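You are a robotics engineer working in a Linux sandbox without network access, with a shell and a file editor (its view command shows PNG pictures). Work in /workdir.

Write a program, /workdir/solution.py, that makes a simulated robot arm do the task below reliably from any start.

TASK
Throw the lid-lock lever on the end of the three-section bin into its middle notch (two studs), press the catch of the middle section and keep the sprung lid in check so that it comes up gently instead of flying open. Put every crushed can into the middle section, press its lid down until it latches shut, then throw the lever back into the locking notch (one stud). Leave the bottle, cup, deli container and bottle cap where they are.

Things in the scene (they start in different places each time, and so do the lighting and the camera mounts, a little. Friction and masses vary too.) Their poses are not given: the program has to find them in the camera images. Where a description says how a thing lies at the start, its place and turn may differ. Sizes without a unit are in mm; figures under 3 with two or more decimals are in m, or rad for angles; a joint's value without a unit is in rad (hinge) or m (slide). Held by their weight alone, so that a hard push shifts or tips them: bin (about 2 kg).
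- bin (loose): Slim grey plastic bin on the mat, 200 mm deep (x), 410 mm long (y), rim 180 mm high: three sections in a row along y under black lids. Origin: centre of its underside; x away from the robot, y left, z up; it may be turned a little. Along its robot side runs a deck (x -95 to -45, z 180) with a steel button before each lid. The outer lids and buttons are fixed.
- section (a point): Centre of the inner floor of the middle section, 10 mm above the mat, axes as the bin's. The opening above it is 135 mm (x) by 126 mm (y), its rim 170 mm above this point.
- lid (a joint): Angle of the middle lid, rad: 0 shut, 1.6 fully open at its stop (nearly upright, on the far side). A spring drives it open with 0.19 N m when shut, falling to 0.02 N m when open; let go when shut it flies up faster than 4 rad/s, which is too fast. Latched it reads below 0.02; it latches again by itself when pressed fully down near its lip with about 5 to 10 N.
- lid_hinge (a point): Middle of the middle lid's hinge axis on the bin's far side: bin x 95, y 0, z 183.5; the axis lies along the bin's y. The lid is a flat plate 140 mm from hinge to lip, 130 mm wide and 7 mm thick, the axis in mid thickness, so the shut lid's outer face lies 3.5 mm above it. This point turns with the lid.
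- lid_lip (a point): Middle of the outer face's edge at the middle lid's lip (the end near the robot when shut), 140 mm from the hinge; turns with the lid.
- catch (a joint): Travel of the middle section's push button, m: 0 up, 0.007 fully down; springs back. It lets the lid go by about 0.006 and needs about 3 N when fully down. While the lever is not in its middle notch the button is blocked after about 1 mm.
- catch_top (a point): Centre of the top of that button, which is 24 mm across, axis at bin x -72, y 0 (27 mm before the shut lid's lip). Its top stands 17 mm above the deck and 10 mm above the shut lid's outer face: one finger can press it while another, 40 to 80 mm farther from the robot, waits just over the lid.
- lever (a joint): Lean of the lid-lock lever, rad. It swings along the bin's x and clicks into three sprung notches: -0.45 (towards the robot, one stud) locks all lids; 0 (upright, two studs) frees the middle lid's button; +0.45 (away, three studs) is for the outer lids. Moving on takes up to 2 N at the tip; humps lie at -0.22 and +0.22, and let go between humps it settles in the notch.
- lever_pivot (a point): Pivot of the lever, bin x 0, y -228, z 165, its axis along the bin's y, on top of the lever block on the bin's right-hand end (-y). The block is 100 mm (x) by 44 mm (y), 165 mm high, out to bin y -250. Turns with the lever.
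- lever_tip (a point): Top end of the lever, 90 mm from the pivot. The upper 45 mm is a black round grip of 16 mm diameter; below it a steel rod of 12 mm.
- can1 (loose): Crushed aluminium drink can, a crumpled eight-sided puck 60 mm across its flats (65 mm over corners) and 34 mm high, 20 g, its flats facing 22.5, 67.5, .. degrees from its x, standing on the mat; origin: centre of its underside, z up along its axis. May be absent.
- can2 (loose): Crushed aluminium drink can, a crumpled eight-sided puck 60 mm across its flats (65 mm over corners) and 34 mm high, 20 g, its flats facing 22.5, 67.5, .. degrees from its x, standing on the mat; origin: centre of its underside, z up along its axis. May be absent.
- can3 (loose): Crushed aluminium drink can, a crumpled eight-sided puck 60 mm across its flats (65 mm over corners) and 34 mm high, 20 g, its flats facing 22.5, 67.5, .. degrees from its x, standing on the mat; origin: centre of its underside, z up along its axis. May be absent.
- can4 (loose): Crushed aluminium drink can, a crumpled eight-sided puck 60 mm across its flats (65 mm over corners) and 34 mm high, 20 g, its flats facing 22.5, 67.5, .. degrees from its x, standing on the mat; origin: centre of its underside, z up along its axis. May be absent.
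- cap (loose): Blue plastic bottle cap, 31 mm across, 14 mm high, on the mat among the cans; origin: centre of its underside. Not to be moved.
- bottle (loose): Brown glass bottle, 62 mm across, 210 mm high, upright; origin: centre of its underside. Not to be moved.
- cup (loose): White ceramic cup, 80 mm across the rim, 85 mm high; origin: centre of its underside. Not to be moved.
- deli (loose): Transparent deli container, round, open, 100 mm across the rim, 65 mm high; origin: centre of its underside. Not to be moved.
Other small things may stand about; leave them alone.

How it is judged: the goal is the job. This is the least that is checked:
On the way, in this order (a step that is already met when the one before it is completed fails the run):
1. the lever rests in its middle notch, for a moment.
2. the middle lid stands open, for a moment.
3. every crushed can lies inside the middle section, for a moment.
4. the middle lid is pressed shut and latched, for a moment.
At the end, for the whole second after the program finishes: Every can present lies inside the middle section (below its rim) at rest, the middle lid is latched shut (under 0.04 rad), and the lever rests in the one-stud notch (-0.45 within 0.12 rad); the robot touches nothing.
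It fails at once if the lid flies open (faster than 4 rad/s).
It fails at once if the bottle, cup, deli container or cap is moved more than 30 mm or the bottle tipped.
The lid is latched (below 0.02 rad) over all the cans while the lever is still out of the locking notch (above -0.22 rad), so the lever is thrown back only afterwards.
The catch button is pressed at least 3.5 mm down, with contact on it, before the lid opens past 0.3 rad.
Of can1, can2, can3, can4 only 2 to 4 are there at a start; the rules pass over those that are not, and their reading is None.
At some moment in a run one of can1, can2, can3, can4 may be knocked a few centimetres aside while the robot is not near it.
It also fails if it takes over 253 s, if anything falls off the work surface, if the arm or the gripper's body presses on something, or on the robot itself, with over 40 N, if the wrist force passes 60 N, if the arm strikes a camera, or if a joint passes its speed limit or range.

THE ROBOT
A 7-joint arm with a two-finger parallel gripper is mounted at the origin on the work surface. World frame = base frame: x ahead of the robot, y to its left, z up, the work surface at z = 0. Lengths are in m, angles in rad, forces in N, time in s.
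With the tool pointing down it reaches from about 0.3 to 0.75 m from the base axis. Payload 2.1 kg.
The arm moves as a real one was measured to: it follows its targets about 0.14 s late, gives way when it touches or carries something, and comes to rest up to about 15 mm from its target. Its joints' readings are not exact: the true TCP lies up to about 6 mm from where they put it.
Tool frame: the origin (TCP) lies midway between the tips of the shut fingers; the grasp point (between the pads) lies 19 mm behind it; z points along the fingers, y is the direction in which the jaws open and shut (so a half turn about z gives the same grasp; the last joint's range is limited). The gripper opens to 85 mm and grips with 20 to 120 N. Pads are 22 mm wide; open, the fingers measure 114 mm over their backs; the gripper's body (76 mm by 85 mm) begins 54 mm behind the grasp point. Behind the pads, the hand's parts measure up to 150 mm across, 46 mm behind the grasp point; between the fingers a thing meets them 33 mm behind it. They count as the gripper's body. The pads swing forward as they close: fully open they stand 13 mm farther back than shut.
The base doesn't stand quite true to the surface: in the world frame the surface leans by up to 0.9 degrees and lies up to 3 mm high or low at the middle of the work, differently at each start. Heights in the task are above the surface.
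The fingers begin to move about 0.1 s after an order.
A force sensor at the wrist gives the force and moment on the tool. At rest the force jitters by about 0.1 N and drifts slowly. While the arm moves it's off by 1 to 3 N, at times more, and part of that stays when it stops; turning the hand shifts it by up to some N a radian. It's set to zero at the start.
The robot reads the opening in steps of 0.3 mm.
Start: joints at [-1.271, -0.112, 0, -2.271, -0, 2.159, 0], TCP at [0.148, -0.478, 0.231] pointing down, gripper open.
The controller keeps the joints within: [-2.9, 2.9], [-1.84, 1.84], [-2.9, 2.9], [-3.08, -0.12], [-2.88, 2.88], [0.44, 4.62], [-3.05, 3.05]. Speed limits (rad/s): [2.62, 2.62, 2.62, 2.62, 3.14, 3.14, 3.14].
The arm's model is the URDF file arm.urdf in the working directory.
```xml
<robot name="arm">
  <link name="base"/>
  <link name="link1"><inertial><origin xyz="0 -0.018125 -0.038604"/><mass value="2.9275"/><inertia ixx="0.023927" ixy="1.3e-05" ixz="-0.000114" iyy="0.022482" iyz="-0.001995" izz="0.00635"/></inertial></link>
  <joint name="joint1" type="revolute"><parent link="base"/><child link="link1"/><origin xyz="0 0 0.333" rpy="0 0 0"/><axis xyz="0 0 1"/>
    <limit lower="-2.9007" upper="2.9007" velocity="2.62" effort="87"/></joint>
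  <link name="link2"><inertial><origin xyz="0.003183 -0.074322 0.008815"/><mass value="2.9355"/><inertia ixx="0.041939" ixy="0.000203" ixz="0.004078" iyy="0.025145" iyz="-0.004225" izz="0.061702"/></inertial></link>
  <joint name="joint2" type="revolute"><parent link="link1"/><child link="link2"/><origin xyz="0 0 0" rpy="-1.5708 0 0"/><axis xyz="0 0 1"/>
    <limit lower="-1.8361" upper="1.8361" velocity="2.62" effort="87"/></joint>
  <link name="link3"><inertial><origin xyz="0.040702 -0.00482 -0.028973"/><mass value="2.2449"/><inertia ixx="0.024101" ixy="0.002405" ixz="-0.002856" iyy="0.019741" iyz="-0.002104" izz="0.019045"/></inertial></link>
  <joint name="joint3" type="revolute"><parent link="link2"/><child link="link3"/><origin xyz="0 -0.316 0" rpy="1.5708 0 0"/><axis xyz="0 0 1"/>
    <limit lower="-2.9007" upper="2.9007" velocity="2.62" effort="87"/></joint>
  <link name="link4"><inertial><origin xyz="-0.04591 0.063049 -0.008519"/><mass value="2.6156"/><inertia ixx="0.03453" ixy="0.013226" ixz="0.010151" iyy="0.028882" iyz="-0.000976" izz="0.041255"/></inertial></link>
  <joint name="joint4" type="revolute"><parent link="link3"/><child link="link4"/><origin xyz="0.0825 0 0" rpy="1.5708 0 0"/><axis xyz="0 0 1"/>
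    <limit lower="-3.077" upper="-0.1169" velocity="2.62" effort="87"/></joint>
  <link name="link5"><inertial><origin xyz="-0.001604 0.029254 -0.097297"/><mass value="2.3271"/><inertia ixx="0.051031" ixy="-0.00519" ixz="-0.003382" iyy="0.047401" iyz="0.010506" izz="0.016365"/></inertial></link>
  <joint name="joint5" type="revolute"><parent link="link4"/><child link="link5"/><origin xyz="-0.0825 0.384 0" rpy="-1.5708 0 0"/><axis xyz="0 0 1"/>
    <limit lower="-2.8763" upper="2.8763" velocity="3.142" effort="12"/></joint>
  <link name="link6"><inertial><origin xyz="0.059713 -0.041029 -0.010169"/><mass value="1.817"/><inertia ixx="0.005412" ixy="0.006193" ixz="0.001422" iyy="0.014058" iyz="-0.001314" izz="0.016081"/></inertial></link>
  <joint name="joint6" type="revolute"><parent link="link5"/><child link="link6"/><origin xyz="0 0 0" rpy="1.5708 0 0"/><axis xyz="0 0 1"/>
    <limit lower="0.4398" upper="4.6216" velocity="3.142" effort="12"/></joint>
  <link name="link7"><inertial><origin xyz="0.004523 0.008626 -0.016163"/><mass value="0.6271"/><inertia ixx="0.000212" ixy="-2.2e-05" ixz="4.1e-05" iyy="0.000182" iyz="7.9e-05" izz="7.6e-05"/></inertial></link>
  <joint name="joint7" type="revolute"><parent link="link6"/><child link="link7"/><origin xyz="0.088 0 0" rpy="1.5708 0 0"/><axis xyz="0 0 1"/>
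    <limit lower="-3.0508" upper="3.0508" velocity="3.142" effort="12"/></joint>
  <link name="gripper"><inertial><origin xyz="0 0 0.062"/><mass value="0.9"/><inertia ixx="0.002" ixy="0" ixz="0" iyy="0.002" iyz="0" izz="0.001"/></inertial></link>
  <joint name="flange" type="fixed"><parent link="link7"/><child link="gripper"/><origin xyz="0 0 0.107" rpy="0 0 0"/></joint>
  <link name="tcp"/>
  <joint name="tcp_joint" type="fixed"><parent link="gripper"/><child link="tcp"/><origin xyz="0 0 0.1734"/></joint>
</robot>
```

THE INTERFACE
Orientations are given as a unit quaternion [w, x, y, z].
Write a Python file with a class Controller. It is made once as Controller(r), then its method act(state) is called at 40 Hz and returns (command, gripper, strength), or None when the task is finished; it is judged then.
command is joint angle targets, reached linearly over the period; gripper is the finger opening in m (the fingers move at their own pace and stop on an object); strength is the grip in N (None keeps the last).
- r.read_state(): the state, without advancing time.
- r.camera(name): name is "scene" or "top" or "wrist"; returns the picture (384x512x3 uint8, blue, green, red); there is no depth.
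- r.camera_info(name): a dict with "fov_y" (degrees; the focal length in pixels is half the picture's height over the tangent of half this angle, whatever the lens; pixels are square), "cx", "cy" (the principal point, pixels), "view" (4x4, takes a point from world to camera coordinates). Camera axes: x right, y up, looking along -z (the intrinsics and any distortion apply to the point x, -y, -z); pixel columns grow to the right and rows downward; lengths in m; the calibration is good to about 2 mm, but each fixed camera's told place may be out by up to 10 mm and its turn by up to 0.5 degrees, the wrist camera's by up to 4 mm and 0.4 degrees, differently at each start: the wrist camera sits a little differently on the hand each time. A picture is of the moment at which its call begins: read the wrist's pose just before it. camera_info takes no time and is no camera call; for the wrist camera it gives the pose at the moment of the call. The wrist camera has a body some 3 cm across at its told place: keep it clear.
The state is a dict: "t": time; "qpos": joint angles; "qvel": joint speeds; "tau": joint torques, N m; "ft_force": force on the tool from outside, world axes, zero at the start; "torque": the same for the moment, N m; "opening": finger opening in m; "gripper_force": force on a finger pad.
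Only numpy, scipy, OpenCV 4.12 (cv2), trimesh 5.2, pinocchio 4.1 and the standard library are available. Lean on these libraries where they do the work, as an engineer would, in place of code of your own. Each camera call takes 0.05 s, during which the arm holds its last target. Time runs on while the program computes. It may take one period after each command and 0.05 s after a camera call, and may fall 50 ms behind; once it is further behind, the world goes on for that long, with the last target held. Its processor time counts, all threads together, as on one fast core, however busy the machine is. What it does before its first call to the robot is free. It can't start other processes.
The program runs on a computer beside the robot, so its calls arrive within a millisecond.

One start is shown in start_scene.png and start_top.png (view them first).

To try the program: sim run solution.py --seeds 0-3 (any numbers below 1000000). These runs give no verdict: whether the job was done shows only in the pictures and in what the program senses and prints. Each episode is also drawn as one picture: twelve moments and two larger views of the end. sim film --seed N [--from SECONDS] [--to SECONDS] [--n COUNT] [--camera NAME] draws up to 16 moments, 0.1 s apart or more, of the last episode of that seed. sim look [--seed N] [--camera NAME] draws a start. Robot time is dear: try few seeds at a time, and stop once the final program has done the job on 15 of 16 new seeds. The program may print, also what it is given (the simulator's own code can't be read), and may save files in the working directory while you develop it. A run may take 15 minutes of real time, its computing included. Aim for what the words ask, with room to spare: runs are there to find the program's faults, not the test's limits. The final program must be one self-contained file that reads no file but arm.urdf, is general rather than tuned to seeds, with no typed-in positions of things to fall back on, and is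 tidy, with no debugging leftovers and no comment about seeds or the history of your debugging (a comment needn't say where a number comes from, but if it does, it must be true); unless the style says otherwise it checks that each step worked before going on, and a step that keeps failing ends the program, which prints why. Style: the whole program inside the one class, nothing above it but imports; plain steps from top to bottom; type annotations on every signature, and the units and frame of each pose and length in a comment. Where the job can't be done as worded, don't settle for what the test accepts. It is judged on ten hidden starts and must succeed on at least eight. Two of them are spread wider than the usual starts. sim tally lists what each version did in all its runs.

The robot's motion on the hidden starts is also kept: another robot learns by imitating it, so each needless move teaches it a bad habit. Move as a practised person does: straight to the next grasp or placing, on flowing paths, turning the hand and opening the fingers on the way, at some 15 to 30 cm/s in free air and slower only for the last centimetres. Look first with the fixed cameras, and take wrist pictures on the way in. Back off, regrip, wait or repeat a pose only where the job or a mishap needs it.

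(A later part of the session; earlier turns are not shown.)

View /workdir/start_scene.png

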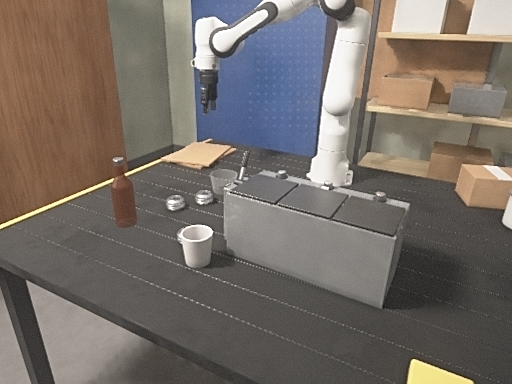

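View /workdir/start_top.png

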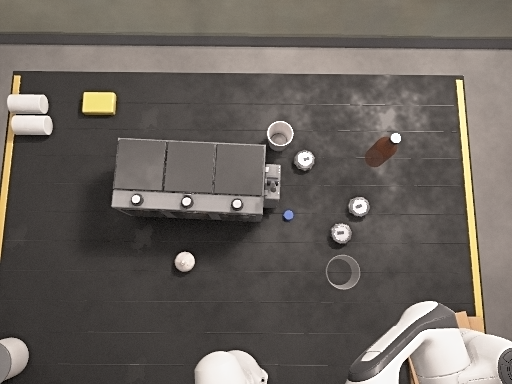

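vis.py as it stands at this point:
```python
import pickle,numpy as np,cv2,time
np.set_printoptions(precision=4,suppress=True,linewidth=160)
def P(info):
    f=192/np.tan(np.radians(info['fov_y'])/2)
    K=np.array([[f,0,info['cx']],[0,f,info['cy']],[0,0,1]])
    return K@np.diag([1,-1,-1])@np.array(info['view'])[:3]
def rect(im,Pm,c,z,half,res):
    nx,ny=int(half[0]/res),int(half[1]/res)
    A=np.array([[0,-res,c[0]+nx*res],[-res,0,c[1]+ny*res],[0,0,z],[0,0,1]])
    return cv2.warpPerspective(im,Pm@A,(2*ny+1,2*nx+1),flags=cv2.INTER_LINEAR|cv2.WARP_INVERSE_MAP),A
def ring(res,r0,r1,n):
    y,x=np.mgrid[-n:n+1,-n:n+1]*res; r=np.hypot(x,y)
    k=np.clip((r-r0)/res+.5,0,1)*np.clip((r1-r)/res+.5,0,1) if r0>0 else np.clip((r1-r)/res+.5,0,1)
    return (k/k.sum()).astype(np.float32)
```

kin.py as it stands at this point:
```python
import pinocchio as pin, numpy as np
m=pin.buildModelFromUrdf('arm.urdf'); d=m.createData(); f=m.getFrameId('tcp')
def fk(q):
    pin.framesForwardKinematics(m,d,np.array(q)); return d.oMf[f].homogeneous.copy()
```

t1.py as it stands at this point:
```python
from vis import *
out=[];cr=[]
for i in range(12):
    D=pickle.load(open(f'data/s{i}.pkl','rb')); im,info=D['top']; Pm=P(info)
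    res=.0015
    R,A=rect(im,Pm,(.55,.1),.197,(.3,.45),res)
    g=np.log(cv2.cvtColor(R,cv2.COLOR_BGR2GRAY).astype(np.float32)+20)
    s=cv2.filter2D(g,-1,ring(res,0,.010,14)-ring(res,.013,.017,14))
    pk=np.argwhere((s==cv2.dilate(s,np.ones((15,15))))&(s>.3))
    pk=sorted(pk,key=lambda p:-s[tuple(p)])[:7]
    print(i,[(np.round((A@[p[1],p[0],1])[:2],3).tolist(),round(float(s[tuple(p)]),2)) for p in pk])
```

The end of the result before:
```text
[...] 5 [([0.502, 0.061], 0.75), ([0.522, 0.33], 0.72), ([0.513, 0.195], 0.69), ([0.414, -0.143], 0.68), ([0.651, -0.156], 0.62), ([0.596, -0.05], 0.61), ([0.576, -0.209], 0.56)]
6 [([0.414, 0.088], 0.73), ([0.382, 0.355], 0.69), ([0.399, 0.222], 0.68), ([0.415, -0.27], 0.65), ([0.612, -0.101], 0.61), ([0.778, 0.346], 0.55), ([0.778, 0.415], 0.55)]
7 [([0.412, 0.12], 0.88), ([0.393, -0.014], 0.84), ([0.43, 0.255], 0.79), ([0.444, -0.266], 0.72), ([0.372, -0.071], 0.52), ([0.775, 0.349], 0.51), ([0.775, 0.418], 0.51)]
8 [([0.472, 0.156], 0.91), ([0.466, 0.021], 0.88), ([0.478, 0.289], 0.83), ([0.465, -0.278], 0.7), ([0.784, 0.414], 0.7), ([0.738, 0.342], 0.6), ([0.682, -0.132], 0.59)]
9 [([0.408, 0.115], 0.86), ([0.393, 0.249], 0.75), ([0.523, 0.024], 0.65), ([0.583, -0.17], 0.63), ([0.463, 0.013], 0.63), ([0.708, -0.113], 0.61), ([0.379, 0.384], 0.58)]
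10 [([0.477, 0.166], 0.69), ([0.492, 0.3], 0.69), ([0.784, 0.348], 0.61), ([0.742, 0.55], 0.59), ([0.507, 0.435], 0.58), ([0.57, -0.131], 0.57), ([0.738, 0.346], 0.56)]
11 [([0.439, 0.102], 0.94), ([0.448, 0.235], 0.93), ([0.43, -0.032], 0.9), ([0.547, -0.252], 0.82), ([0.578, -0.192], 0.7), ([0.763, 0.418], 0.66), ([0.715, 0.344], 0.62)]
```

```bash
cd /workdir; cat > t2.py <<'E'
from vis import *
rows=[]
for i in range(12):
    D=pickle.load(open(f'data/s{i}.pkl','rb')); im,info=D['top']; Pm=P(info)
    res=.002
    R,A=rect(im,Pm,(.5,-.05),.028,(.3,.55),res)
    g=np.log(cv2.cvtColor(R,cv2.COLOR_BGR2GRAY).astype(np.float32)+20)
    s=cv2.filter2D(g,-1,ring(res,0.012,.029,24)-ring(res,.035,.042,24))
    pk=np.argwhere((s==cv2.dilate(s,np.ones((25,25))))&(s>.1))
    pk=sorted(pk,key=lambda p:-s[tuple(p)])[:10]
    row=[]
    for p in pk:
        c=(A@[p[1],p[0],1])[:2]
        C,_=rect(im,Pm,c,.028,(.05,.05),.00075)
        cv2.putText(C,'%.2f %.2f %.2f'%(s[tuple(p)],*c),(0,10),0,.38,(0,255,0))
        row.append(C)
    rows.append(np.hstack(row))
cv2.imwrite('m.png',np.vstack(rows))
E
python3 t2.py
```

View /workdir/m.png

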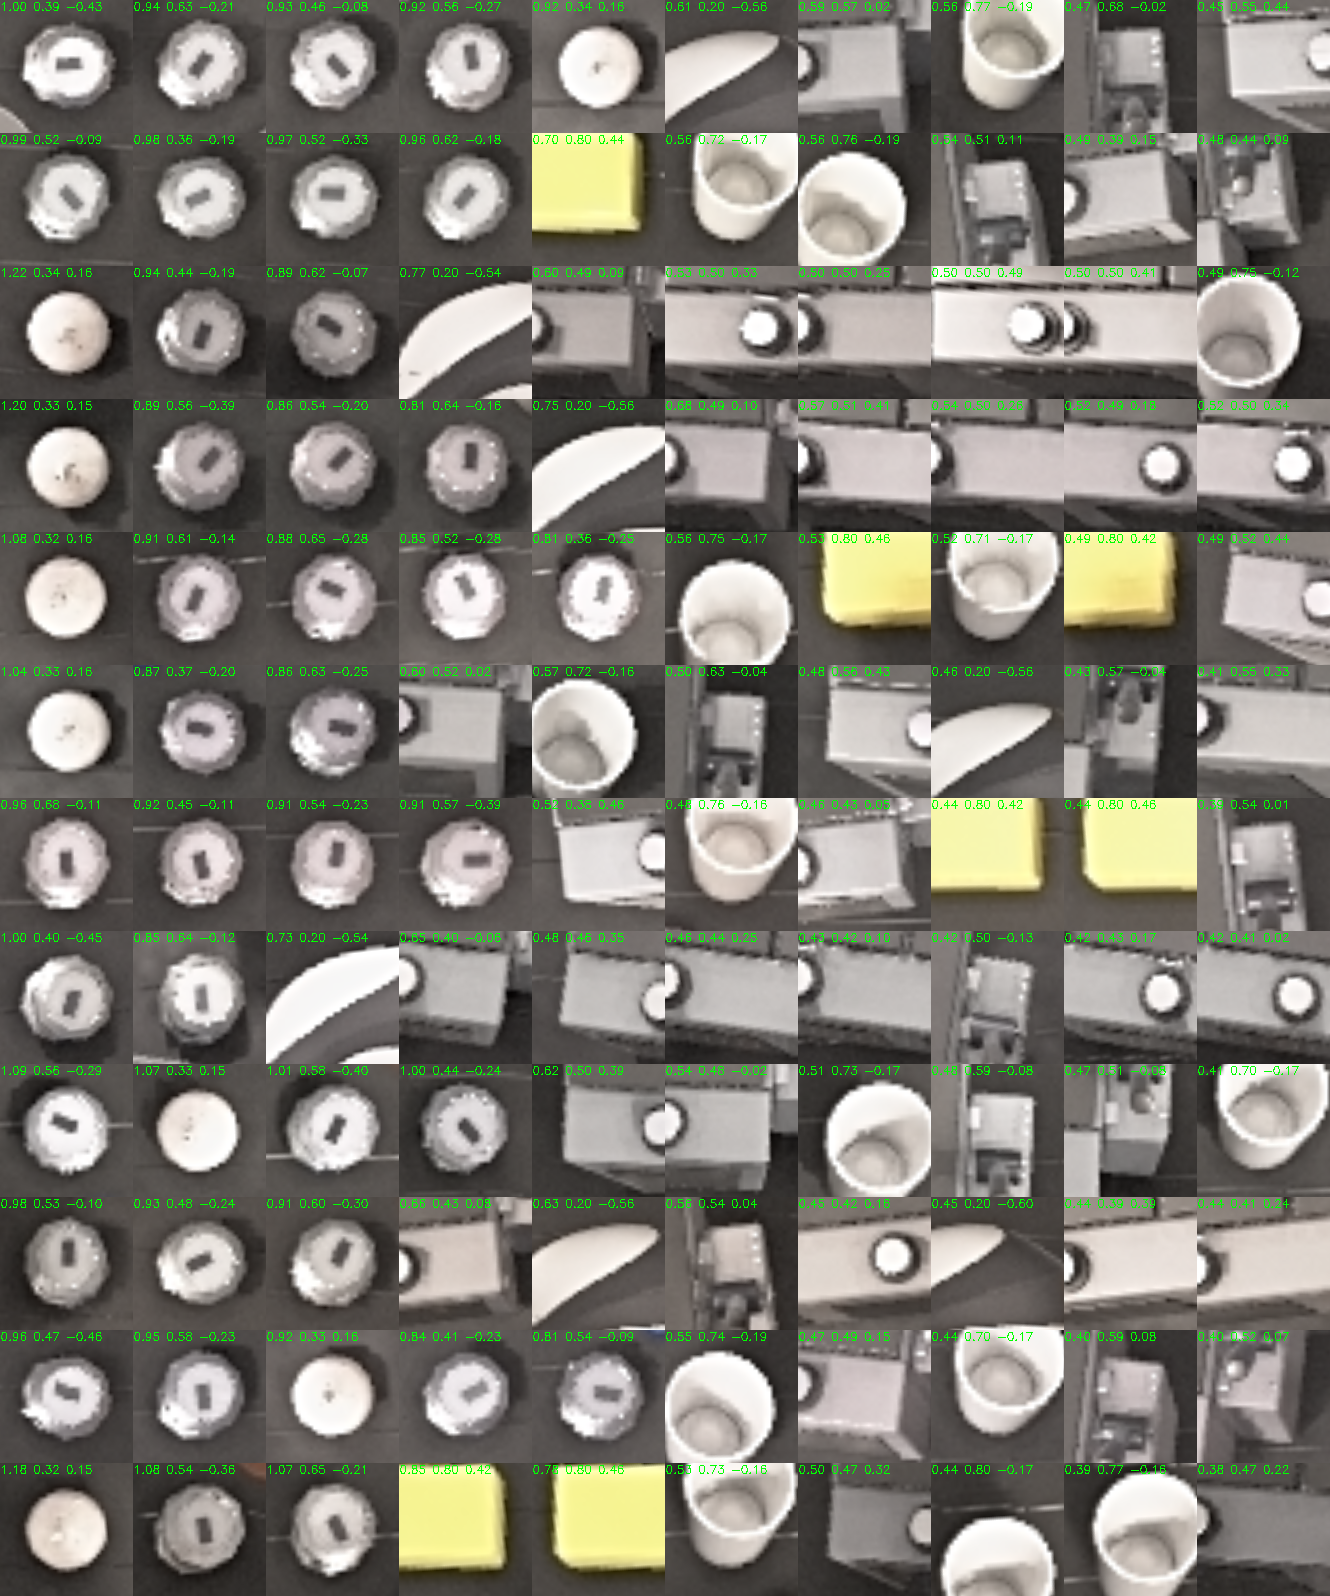

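```bash
cd /workdir; cat > ex1.py <<'E'
import numpy as np, pickle, pinocchio as pin
from scipy.spatial.transform import Rotation as Rot
class Controller:
    def __init__(s,r):
        s.r=r; s.m=pin.buildModelFromUrdf('arm.urdf'); s.d=s.m.createData(); s.f=s.m.getFrameId('tcp')
        s.st=r.read_state(); s.q=s.st['qpos'].copy(); s.g=s.run(); s.log=[]; s.pics=[]; s.w=.06
    def ik(s,p):
        R=Rot.from_euler('z',p[3]).as_matrix()@np.diag([1,-1,-1.]); q=s.q.copy()
        for _ in range(4):
            pin.framesForwardKinematics(s.m,s.d,q); M=s.d.oMf[s.f]
            e=np.r_[p[:3]-M.translation,pin.log3(R@M.rotation.T)]
            J=pin.computeFrameJacobian(s.m,s.d,q,s.f,pin.LOCAL_WORLD_ALIGNED); J[:,2]=0
            q+=J.T@np.linalg.solve(J@J.T+1e-6*np.eye(6),e)
        return q
    def run(s):
        p=np.array([.1477,-.4776,.2315,-1.271]); yaw=.065
        def B(x,y,z,a): return np.array([.603+x*np.cos(yaw)-y*np.sin(yaw),.2+x*np.sin(yaw)+y*np.cos(yaw),z,a+yaw])
        h=-np.pi/2
        for g,T,w in [(B(-.03,-.228,.30,h),2.6,.06),(B(-.043,-.1,.25,h),1,.05),(B(-.043,0,.225,h),1,.05),(B(-.043,0,.32,h),1,.05),(np.array([.46,-.14,.3,-.8]),2,.085),(np.array([.46,-.14,.09,-.8]),1.5,.085),(np.array([.46,-.14,.3,-.8]),1.5,.06),(B(0,0,.3,0),2,.006),(B(-.02,0,.215,0),1,.006),(B(-.02,0,.3,0),1,.006),(B(.03,-.228,.29,0),1.5,.006)]:
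            t0=s.st['t']; s.w=w
            while s.st['t']<t0+T+.6:
                u=min(1,(s.st['t']-t0+.025)/T); u=u*u*(3-2*u)
                s.q=s.ik(p+(g-p)*u); yield
            p=g
            st=s.r.read_state(); info=s.r.camera_info('wrist'); s.pics.append((st,info,s.r.camera('wrist'))); s.st=s.r.read_state()
        pickle.dump((s.log,s.pics),open('data/ex1.pkl','wb'))
    def act(s,st):
        s.st=st
        try: next(s.g)
        except StopIteration: return None
        s.log.append((s.st,s.q.copy()))
        return s.q,s.w,20
E
sim run ex1.py --seeds 0; cat > a1.py <<'E'
from vis import *; from kin import *
import matplotlib; 
E
python3 -c "import matplotlib; print('mpl')"; python3 -c "
from vis import *
log,pics=pickle.load(open('data/ex1.pkl','rb'))
im=[p[2] for p in pics]; im.append(im[0]*0)
cv2.imwrite('m.png',np.vstack([np.hstack(im[i:i+3]) for i in (0,3,6,9)]))
from kin import *
for st,q in log[::6]:
    print('%.2f'%st['t'],(q-st['qpos'])*1e3//1,((fk(q)-fk(st['qpos']))[:3,3]*1e3).round(1),st['ft_force'].round(1),round(st['opening'],4))
"
```

View /workdir/m.png

```text
seed 0: ran (24.73 s, 0.13 s of it while the program computed)
  peaks (forces smoothed over 0.04 s; joint_speed as a share of its limit): {'wrist_N': 1.03, 'joint_speed': 0.32}
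seed 0 drawn, picture: /workdir/pics/film_13_0.png
1 run
0.00 [ 0. -1.  0. -1. -1. -1.  0.] [0.2 0.2 0. ] [0. 0. 0.] 0.0855
0.15 [ 14. -13.  -1. -12.  -1.  -2.  17.] [5.7 5.8 0.9] [-0.2  0.1 -0. ] 0.0798
0.30 [ 40. -40.  -1. -34.  -1.  -5.  55.] [15.3 17.5  3.6] [-1.1 -0.3  0.4] 0.0605
0.45 [ 64. -73.  -1. -58.   0. -10.  85.] [21.8 29.6  8.4] [-0.4 -0.5  0.5] 0.06
0.60 [ 83. -93.  -3. -69.  -1. -14. 107.] [24.9 38.  11.5] [-1.3 -0.8 -0.3] 0.06
0.75 [101. -94.  -7. -68.  -1. -16. 125.] [26.9 42.8 11.6] [-2.  -1.4  0.9] 0.06
0.90 [118. -82.  -9. -55.  -1. -18. 142.] [29.  45.3 10.6] [-1.  -1.1 -0.2] 0.06
1.05 [130. -61. -11. -34.   0. -19. 154.] [31.1 46.3 10. ] [-0.3 -0.   0.4] 0.06
1.20 [137. -34. -13.  -8.  -1. -21. 161.] [32.7 46.2  9.8] [ 1.   0.9 -0.4] 0.06
1.35 [135.  -2. -13.  30.  -1. -30. 160.] [35.  44.  11.8] [-0.5  1.  -1.7] 0.06
1.50 [128.  40. -13.  74.   0. -39. 152.] [39.  39.8 12.5] [ 0.6  1.1 -0.5] 0.06
1.65 [115.  84. -13. 110.  -1. -41. 138.] [42.7 35.5  8.1] [0.3 1.2 1.4] 0.06
1.80 [100. 109. -13. 133.  -1. -45. 122.] [43.3 32.4  4.7] [-0.7  0.9 -0.1] 0.06
1.95 [ 85. 114. -13. 143.   0. -50. 105.] [40.9 29.3  4.2] [ 1.8  0.1 -0.4] 0.06
2.10 [ 69. 106. -13. 141.  -1. -54.  87.] [36.  25.2  5.1] [0.3 0.3 0.9] 0.06
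2.25 [ 53.  90. -13. 128.  -1. -53.  69.] [29.4 19.7  5.7] [1.  0.3 0.8] 0.06
2.40 [ 38.  69. -13. 104.  -1. -47.  50.] [21.6 12.9  5.6] [ 0.7  0.3 -0.6] 0.06
2.55 [ 22.  42. -13.  68.  -1. -37.  31.] [12.3  5.   5.1] [ 0.6  0.4 -0.1] 0.06
2.70 [ 12.  17. -13.  36.  -1. -27.  17.] [ 4.4 -0.7  4.7] [ 0.7  0.8 -0.4] 0.06
2.85 [ 11.  10. -12.  26.  -1. -24.  16.] [ 2.4 -0.4  4.7] [ 0.3 -0.3 -0. ] 0.06
3.00 [ 11.  10. -11.  25.  -1. -22.  16.] [2.3 0.6 4.3] [ 0.3 -0.5  0. ] 0.06
3.15 [ 11.  10. -11.  25.  -1. -22.  16.] [2.3 0.7 4.1] [ 0.5  0.  -0.4] 0.06
3.35 [ 20.   7. -11.  16.   0. -16.  25.] [1.4 6.1 2. ] [ 0.5 -0.2  0.1] 0.06
3.50 [ 45.   0. -11. -11.  -1.   5.  49.] [-1.8 20.5 -4.8] [ 0.6 -0.6 -0.3] 0.0501
3.65 [ 62.  -9. -11. -41.  -1.  32.  65.] [ -5.1  30.5 -11.5] [-0. -1. -0.] 0.0501
3.80 [ 65. -11. -11. -50.  -1.  44.  69.] [ -6.9  32.  -13.6] [ 1.  -0.8  0.8] 0.0501
3.95 [ 58.  -8. -11. -42.  -1.  40.  63.] [ -6.7  27.3 -11.7] [ 0.5  0.7 -0.5] 0.0501
4.10 [ 42.  -5. -11. -29.  -1.  31.  48.] [-4.5 18.2 -7.8] [ 0.6 -0.1 -0.2] 0.0501
4.25 [ 18.  -6. -11. -16.  -1.  18.  25.] [-1.3  4.9 -2.3] [0.3 0.2 0.1] 0.0501
4.40 [  7.  -7. -11. -10.  -1.  11.  14.] [ 0.5 -1.6  0.6] [-0.2  0.6 -0.1] 0.0501
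4.55 [  7.  -7.  -8. -10.  -1.  11.  14.] [ 0.2 -0.5  0.6] [ 0.6  0.2 -0. ] 0.0501
4.70 [  7.  -7.  -7. -10.  -1.  11.  14.] [-0.1  0.5  0.6] [0.2 0.  0.1] 0.0501
4.90 [  7.  -7.  -7. -10.  -1.  11.  14.] [-0.1  0.7  0.5] [ 0.4  0.1 -0.1] 0.0501
5.05 [ 21.  -3.  -7. -10.  -1.  15.  28.] [-0.6  8.6 -1.5] [ 0.2 -0.3  0.1] 0.0501
5.20 [41.  6. -7. -7.  0. 20. 48.] [-1.5 20.7 -5.3] [ 0.4 -1.6 -0.3] 0.0501
5.35 [51. 15. -7. -2. -1. 22. 58.] [-1.6 26.8 -7.7] [ 0.7 -0.5  1. ] 0.0501
5.50 [50. 21. -7.  8. -1. 18. 57.] [-0.5 26.4 -7.3] [-0.4 -0.8  0.2] 0.0501
5.65 [41. 24. -7. 19. -1. 10. 49.] [ 1.8 22.  -4.6] [-0.2  0.3  0.6] 0.0501
5.80 [26. 22. -7. 26. -1.  2. 36.] [ 4.6 14.5 -0.9] [0.7 0.2 0. ] 0.0501
5.95 [10. 14. -7. 24. -1. -3. 20.] [6.3 4.7 2.5] [0.9 0.5 0.1] 0.0501
6.10 [ 6. 10. -6. 20. -1. -4. 16.] [6.  2.2 3.1] [0.5 0.4 0.1] 0.0501
6.25 [ 6. 10. -6. 19. -1. -4. 16.] [5.3 2.5 2.6] [ 0.2 -0.1  0. ] 0.0501
6.40 [ 6. 10. -6. 18. -1. -4. 16.] [5.1 2.5 2.3] [ 0.3 -0.1 -0.1] 0.0501
6.60 [ 6.  8. -6. 20. -1. -7. 16.] [5.1 2.5 3.9] [ 0.5 -0.1 -0. ] 0.0501
6.75 [  6.  -2.  -6.  33.  -1. -33.  16.] [ 4.2  2.2 13.6] [ 0.4 -0.1 -0.2] 0.0501
6.90 [  6. -17.  -6.  45.  -1. -63.  16.] [ 1.4  1.2 25.3] [-0.2 -0.2  0.5] 0.0501
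7.05 [  6. -30.  -6.  46.  -1. -75.  16.] [-1.4  0.2 32.8] [ 0.6 -0.6 -0. ] 0.0501
7.20 [  6. -31.  -6.  43.  -1. -73.  16.] [-3.1 -0.4 32.8] [ 0.2  0.1 -0.1] 0.0501
7.35 [  6. -23.  -6.  38.  -1. -60.  16.] [-3.2 -0.4 26.3] [1.2 0.1 0.9] 0.0501
7.50 [  6. -14.  -6.  23.  -1. -39.  16.] [-2.9 -0.3 15.6] [0.2 0.  0.8] 0.0501
7.65 [  6.  -9.  -6.   6.  -1. -20.  16.] [-3.2 -0.4  6.7] [ 0.1 -0.2  0.6] 0.0501
7.80 [  6.  -9.  -6.   4.  -1. -17.  16.] [-3.2 -0.4  5.9] [ 0.6  0.2 -0. ] 0.0501
7.95 [  6.  -9.  -6.   4.  -1. -17.  16.] [-3.  -0.3  5.9] [ 0.6  0.1 -0.1] 0.0501
8.10 [  6.  -9.  -6.   4.  -1. -17.  16.] [-3.  -0.3  5.9] [0.7 0.4 0.1] 0.0501
8.30 [  0. -16.  -6.  -6.  -1. -14.   3.] [-4.1 -4.1  5.7] [ 0.7  0.1 -0.3] 0.0501
8.45 [-19. -42.  -3. -40.  -1.  -4. -45.] [ -8.4 -16.1   5. ] [0.  0.4 0.3] 0.0701
8.60 [-47. -76.   4. -85.  -1.  10. -94.] [-15.2 -29.9   4.5] [ 0.8  0.5 -0.3] 0.085
8.75 [ -64. -100.    8. -115.   -1.   24. -126.] [-20.  -37.6   4.5] [1.6 1.1 0.3] 0.085
8.90 [ -74. -110.   11. -128.   -1.   35. -147.] [-22.6 -40.2   3.2] [ 0.5 -0.4 -0.3] 0.085
9.05 [ -83. -108.   13. -126.   -1.   37. -163.] [-24.1 -41.2   1.6] [-0.8 -0.7  0.6] 0.085
9.20 [ -90.  -99.   14. -115.    0.   35. -174.] [-24.  -41.4   0.8] [ 0.3 -0.7 -0.6] 0.085
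9.35 [ -94.  -88.   14.  -99.    0.   31. -177.] [-22.9 -40.2   0.7] [ 0.3  0.1 -0.1] 0.085
9.50 [ -93.  -74.   15.  -81.   -1.   27. -173.] [-21.1 -37.5   0.9] [-1.2  0.1  0.4] 0.085
9.65 [ -88.  -60.   15.  -64.    0.   24. -160.] [-18.7 -33.2   1.3] [ 0.6 -1.1  0.4] 0.085
9.80 [ -77.  -48.   15.  -50.   -1.   21. -138.] [-15.9 -27.4   1.8] [-0.8  0.1  0.3] 0.085
9.95 [ -62.  -40.   15.  -40.    0.   18. -108.] [-12.8 -20.1   2.4] [-1.3  0.3 -0.4] 0.085
10.10 [-43. -36.  15. -33.  -1.  15. -70.] [ -9.6 -11.1   3.2] [-0.4 -0.5  0. ] 0.085
10.25 [-23. -36.  15. -31.  -1.  13. -30.] [-6.5 -1.8  4. ] [-1.9 -0.4  0.2] 0.085
10.40 [-19. -36.  15. -30.   0.  13. -19.] [-5.9 -0.1  4.2] [-1.   0.2  0.1] 0.085
10.55 [-19. -35.  14. -30.  -1.  13. -18.] [-6.1 -0.6  4.2] [-0.7  0.3  0.1] 0.085
10.70 [-19. -35.  13. -30.  -1.  13. -18.] [-6.1 -0.7  4.2] [-0.7  0.2  0.1] 0.085
10.90 [-19. -34.  13. -33.   0.  17. -18.] [-6.1 -0.7  2.7] [-0.7  0.3  0.3] 0.085
11.05 [-19. -27.  13. -51.  -1.  41. -18.] [-6.3 -0.7 -7.3] [-0.3  0.2  0.6] 0.085
11.20 [-19. -10.  13. -65.   0.  66. -18.] [ -6.   -0.8 -19.6] [-1.3  0.6  0.3] 0.085
11.35 [-19.  15.  13. -65.  -1.  85. -18.] [ -3.7  -1.5 -29.6] [-1.4 -0.2  0.9] 0.085
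11.50 [-19.  39.  13. -55.  -1.  95. -18.] [ -1.6  -2.2 -35.5] [-1.  -0.2 -1.4] 0.085
11.65 [-19.  54.  13. -44.  -1.  97. -18.] [ -0.8  -2.4 -36.8] [-0.4 -0.1  1.5] 0.085
11.80 [-19.  61.  13. -33.   0.  93. -18.] [ -0.4  -2.5 -34.7] [-1.2 -0.   0.5] 0.085
11.95 [-19.  59.  13. -22.  -1.  82. -18.] [ -0.   -2.4 -30.1] [ 0.6 -0.7 -0.7] 0.085
12.10 [-19.  50.  13. -13.  -1.  65. -18.] [  0.3  -2.4 -23. ] [-0.9  0.  -0.8] 0.085
12.25 [-19.  29.  13.  -8.  -1.  42. -18.] [  0.4  -2.3 -13.2] [-0.7  0.9 -0.4] 0.085
12.40 [-19.   2.  13.  -6.  -1.  16. -18.] [ 0.4 -2.2 -1.8] [-1.4  0.4 -0.9] 0.085
12.55 [-19.  -7.  13.  -6.  -1.   9. -18.] [ 0.5 -2.2  1.8] [-0.7  0.1 -0.1] 0.085
12.70 [-19.  -7.  13.  -6.  -1.   8. -18.] [ 0.3 -2.1  1.8] [-0.6  0.2  0.1] 0.085
12.85 [-19.  -7.  13.  -6.  -1.   8. -18.] [ 0.2 -2.1  1.7] [-0.8  0.1  0.2] 0.085
13.05 [-19. -11.  13.  -6.  -1.   4. -18.] [ 0.2 -2.1  3.3] [-0.8  0.1  0.2] 0.085
13.20 [-19. -36.  13.  -2.  -1. -26. -18.] [ 0.2 -2.1 14.5] [-0.7  0.2  0.1] 0.0729
13.35 [-19. -73.  13.   6.  -1. -73. -18.] [-1.  -1.8 31.1] [-0.5  0.  -0.6] 0.06
13.50 [-19. -96.  13.  11.  -1. -98. -18.] [-2.4 -1.4 42.2] [-1.2  0.4 -1.1] 0.06
13.65 [ -19.  -98.   13.   18.   -1. -106.  -18.] [-4.  -1.1 45.3] [-1.4  0.1 -0.8] 0.06
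13.80 [ -19.  -85.   13.   28.   -1. -105.  -18.] [-4.5 -1.1 44. ] [-1.6 -1.4  0.8] 0.06
13.95 [ -19.  -66.   13.   38.   -1. -100.  -18.] [-3.9 -1.4 40.6] [-2.2 -0.2  0.7] 0.06
14.10 [-19. -48.  13.  44.  -1. -89. -18.] [-3.2 -1.7 35.7] [-1.3  0.7  1.6] 0.06
14.25 [-19. -33.  13.  41.  -1. -72. -18.] [-2.8 -1.8 28.6] [-0.6 -0.2  0.2] 0.06
14.40 [-19. -21.  13.  28.   0. -49. -18.] [-2.8 -1.8 19. ] [-0.5 -0.8  0.3] 0.06
14.55 [-19. -13.  13.   9.   0. -24. -18.] [-3.2 -1.7  8.5] [-0.7  0.1  0.6] 0.06
14.70 [-19. -12.  13.   4.   0. -18. -18.] [-3.6 -1.5  6. ] [-0.8 -0.1 -0.1] 0.06
14.85 [-19. -12.  13.   4.  -1. -17. -18.] [-3.3 -1.6  6.1] [-0.9 -0.1 -0.1] 0.06
15.00 [-19. -12.  13.   4.  -1. -17. -18.] [-3.3 -1.6  6.1] [-0.9  0.  -0.2] 0.06
15.20 [-16. -11.  13.   4.  -1. -17. -18.] [-2.7 -0.2  6.1] [-1.  -0.1 -0.1] 0.06
15.35 [  8.  -7.  11.   9.  -1. -17. -19.] [1.4 9.4 6.1] [-0.9 -0.7 -0.2] 0.0467
15.50 [ 45.   2.   3.  19.  -1. -18. -17.] [ 7.7 22.2  6.1] [-0.9 -1.3  0.5] 0.0242
15.65 [ 68.  20.  -2.  35.  -1. -18. -21.] [13.6 30.4  5.4] [-0.2 -2.2 -0.5] 0.0061
15.80 [ 78.  44.  -5.  57.  -1. -20. -29.] [18.5 34.5  3.3] [-1.   0.2  0.3] 0.0061
15.95 [ 83.  66.  -7.  78.  -1. -23. -37.] [21.9 37.3  1.7] [-1.2  0.2 -0.2] 0.0061
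16.10 [ 83.  81.  -8.  97.  -1. -29. -45.] [23.8 39.6  1.4] [-0.6 -0.6  0.1] 0.0061
16.25 [ 79.  92.  -8. 115.  -1. -38. -51.] [24.1 40.4  1.9] [-0.9 -1.5 -0.2] 0.0061
16.40 [ 71.  98.  -8. 128.  -1. -45. -56.] [23.9 39.3  2.3] [-3.2 -1.5  0.8] 0.0061
16.55 [ 61. 100.  -8. 135.  -1. -49. -58.] [23.  36.3  2.6] [-2.5 -0.3 -0.3] 0.0061
16.70 [ 50.  95.  -8. 134.  -1. -52. -56.] [21.  31.5  2.8] [-2.5  0.3 -0.1] 0.0061
16.85 [ 38.  83.  -8. 123.  -1. -51. -51.] [17.9 24.7  3.4] [-1.4 -0.9  0.5] 0.0061
17.00 [ 25.  62.  -8.  98.  -1. -45. -41.] [13.4 15.9  4. ] [-2.  -0.6  0.1] 0.0061
17.15 [ 11.  33.  -8.  60.  -1. -34. -28.] [7.6 5.2 4.8] [-2.2  0.1  0.7] 0.0061
17.30 [  5.  14.  -8.  34.  -1. -27. -20.] [3.5 0.1 5.4] [-2.4 -0.7 -0.1] 0.0061
17.45 [  5.  10.  -8.  28.  -1. -24. -17.] [ 2.4 -0.1  5. ] [-2.2 -1.1  0. ] 0.0061
17.60 [  5.  10.  -8.  26.  -1. -22. -16.] [ 2.3 -0.2  4.3] [-2.2 -1.3 -0.3] 0.0061
17.80 [  5.  10.  -8.  25.  -1. -22. -16.] [ 2.2 -0.2  4.1] [-2.2 -0.8 -0.1] 0.0061
17.95 [  6.   7.  -8.   4.  -1.  -3. -15.] [ 0.6 -0.3 -2.6] [-2.4 -0.9  0. ] 0.0061
18.10 [  7.  -1.  -8. -37.  -1.  35. -14.] [ -2.4  -0.4 -14.3] [-2.4 -1.2  0.7] 0.0061
18.25 [  9.  -8.  -8. -68.  -1.  61. -12.] [ -5.8  -0.4 -21.6] [-2.8 -1.6  0.4] 0.0061
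18.40 [ 10. -12.  -8. -73.  -1.  65. -10.] [ -7.8  -0.1 -21.3] [-1.8 -0.5  0.6] 0.0061
18.55 [ 11. -13.  -8. -63.  -1.  56.  -9.] [ -7.5   0.  -16.5] [-2.7 -0.8  0.6] 0.0061
18.70 [ 10. -13.  -8. -44.  -1.  39.  -8.] [-5.3  0.2 -8.9] [-1.6 -1.2 -0.5] 0.0061
18.85 [  9. -13.  -8. -21.  -1.  17.  -8.] [-2.2  0.6 -0. ] [-2.4 -0.6 -0.6] 0.0061
19.00 [  9. -13.  -8. -15.  -1.  11.  -8.] [-1.2  0.8  2.5] [-2.2 -1.4 -0. ] 0.0061
19.15 [  9. -13.  -8. -15.  -1.  10.  -8.] [-1.4  0.8  2.5] [-1.7 -1.1  0.1] 0.0061
19.30 [  9. -13.  -8. -15.  -1.  10.  -8.] [-1.5  0.7  2.4] [-2.1 -1.   0.2] 0.0061
19.50 [  9. -14.  -8. -14.  -1.   9.  -8.] [-1.5  0.7  3. ] [-2.1 -1.   0.2] 0.0061
19.65 [  9. -22.  -8.  -3.  -1. -10.  -8.] [-1.5  0.7 11.3] [-2.  -1.   0.2] 0.0061
19.80 [  9. -34.  -8.  17.  -1. -44.  -8.] [-2.4  0.4 24.5] [-2.3 -0.6 -0.6] 0.0061
19.95 [  9. -39.  -8.  30.  -1. -65.  -8.] [-3.4  0.1 32.1] [-2.3 -1.7 -0.4] 0.0061
20.10 [  9. -34.  -8.  34.  -1. -66.  -8.] [-3.5  0.1 31.1] [-1.6 -2.  -0.3] 0.0061
20.25 [  9. -23.  -8.  33.  -1. -56.  -8.] [-3.2  0.2 24.9] [-2.3 -1.   0.2] 0.0061
20.40 [  9. -14.  -8.  22.  -1. -39.  -8.] [-2.9  0.3 16.1] [-2.3 -0.9  0.8] 0.0061
20.55 [  9. -10.  -8.   7.  -1. -21.  -8.] [-3.2  0.3  7.6] [-2.2 -1.1  0.4] 0.0061
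20.70 [  9. -10.  -8.   4.  -1. -18.  -8.] [-3.3  0.2  6.3] [-1.9 -0.8 -0.3] 0.0061
20.85 [  9. -10.  -8.   4.  -1. -17.  -8.] [-3.1  0.3  6.3] [-2.1 -1.   0.2] 0.0061
21.00 [  9. -10.  -8.   4.  -1. -17.  -8.] [-3.1  0.3  6.4] [-2.2 -0.9  0. ] 0.0061
21.20 [  6. -10.  -8.   4.  -1. -17. -10.] [-2.6 -1.3  6.3] [-2.  -0.7  0. ] 0.0061
21.35 [-14. -11.  -7.   1.  -1. -15. -31.] [  0.6 -12.7   5.8] [-2.2 -0.6  0.1] 0.0061
21.50 [-47. -11.   2.  -2.  -1. -13. -55.] [  4.5 -27.    4.8] [-2.5  0.2 -0.4] 0.0061
21.65 [-67.  -7.   8.   0.  -1. -11. -69.] [  6.6 -35.6   3.5] [-2.4  1.2  0.2] 0.0061
21.80 [-73.   2.  11.  10.  -1. -11. -73.] [  8.  -37.4   2.1] [-1.9 -0.1  0.2] 0.0061
21.95 [-73.  19.  12.  28.  -1. -13. -73.] [ 10.6 -36.1   0.8] [-1.6 -0.2  0.7] 0.0061
22.10 [-69.  36.  13.  52.  -1. -17. -69.] [ 14.1 -33.5   0.9] [-2.  -1.8  1.3] 0.0061
22.25 [-62.  45.  13.  66.  -1. -24. -61.] [ 14.8 -29.5   1.2] [-3.  -1.5  0.5] 0.0061
22.40 [-50.  44.  13.  68.  -1. -30. -50.] [ 12.4 -22.9   1.9] [-2.4 -0.7 -0. ] 0.0061
22.55 [-34.  35.  13.  59.  -1. -31. -35.] [  8.9 -13.2   3.1] [-2.3 -1.6 -0.6] 0.0061
22.70 [-17.  20.  13.  40.  -1. -27. -18.] [ 4.9 -2.4  4.2] [-2.  -1.3  0.3] 0.0061
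22.85 [-14.  13.  13.  31.  -1. -24. -15.] [ 3.  -0.1  4.5] [-1.7 -0.5 -0.1] 0.0061
23.00 [-14.  12.  12.  29.  -1. -23. -15.] [ 2.8 -0.6  4.1] [-2.2 -0.8  0.1] 0.0061
23.15 [-14.  12.  12.  28.  -1. -22. -15.] [ 2.7 -0.7  3.8] [-2.  -0.8  0.1] 0.0061
Traceback (most recent call last):
  File "<string>", line 1, in <module>
    import matplotlib; print('mpl')
    ^^^^^^^^^^^^^^^^^
ModuleNotFoundError: No module named 'matplotlib'
```

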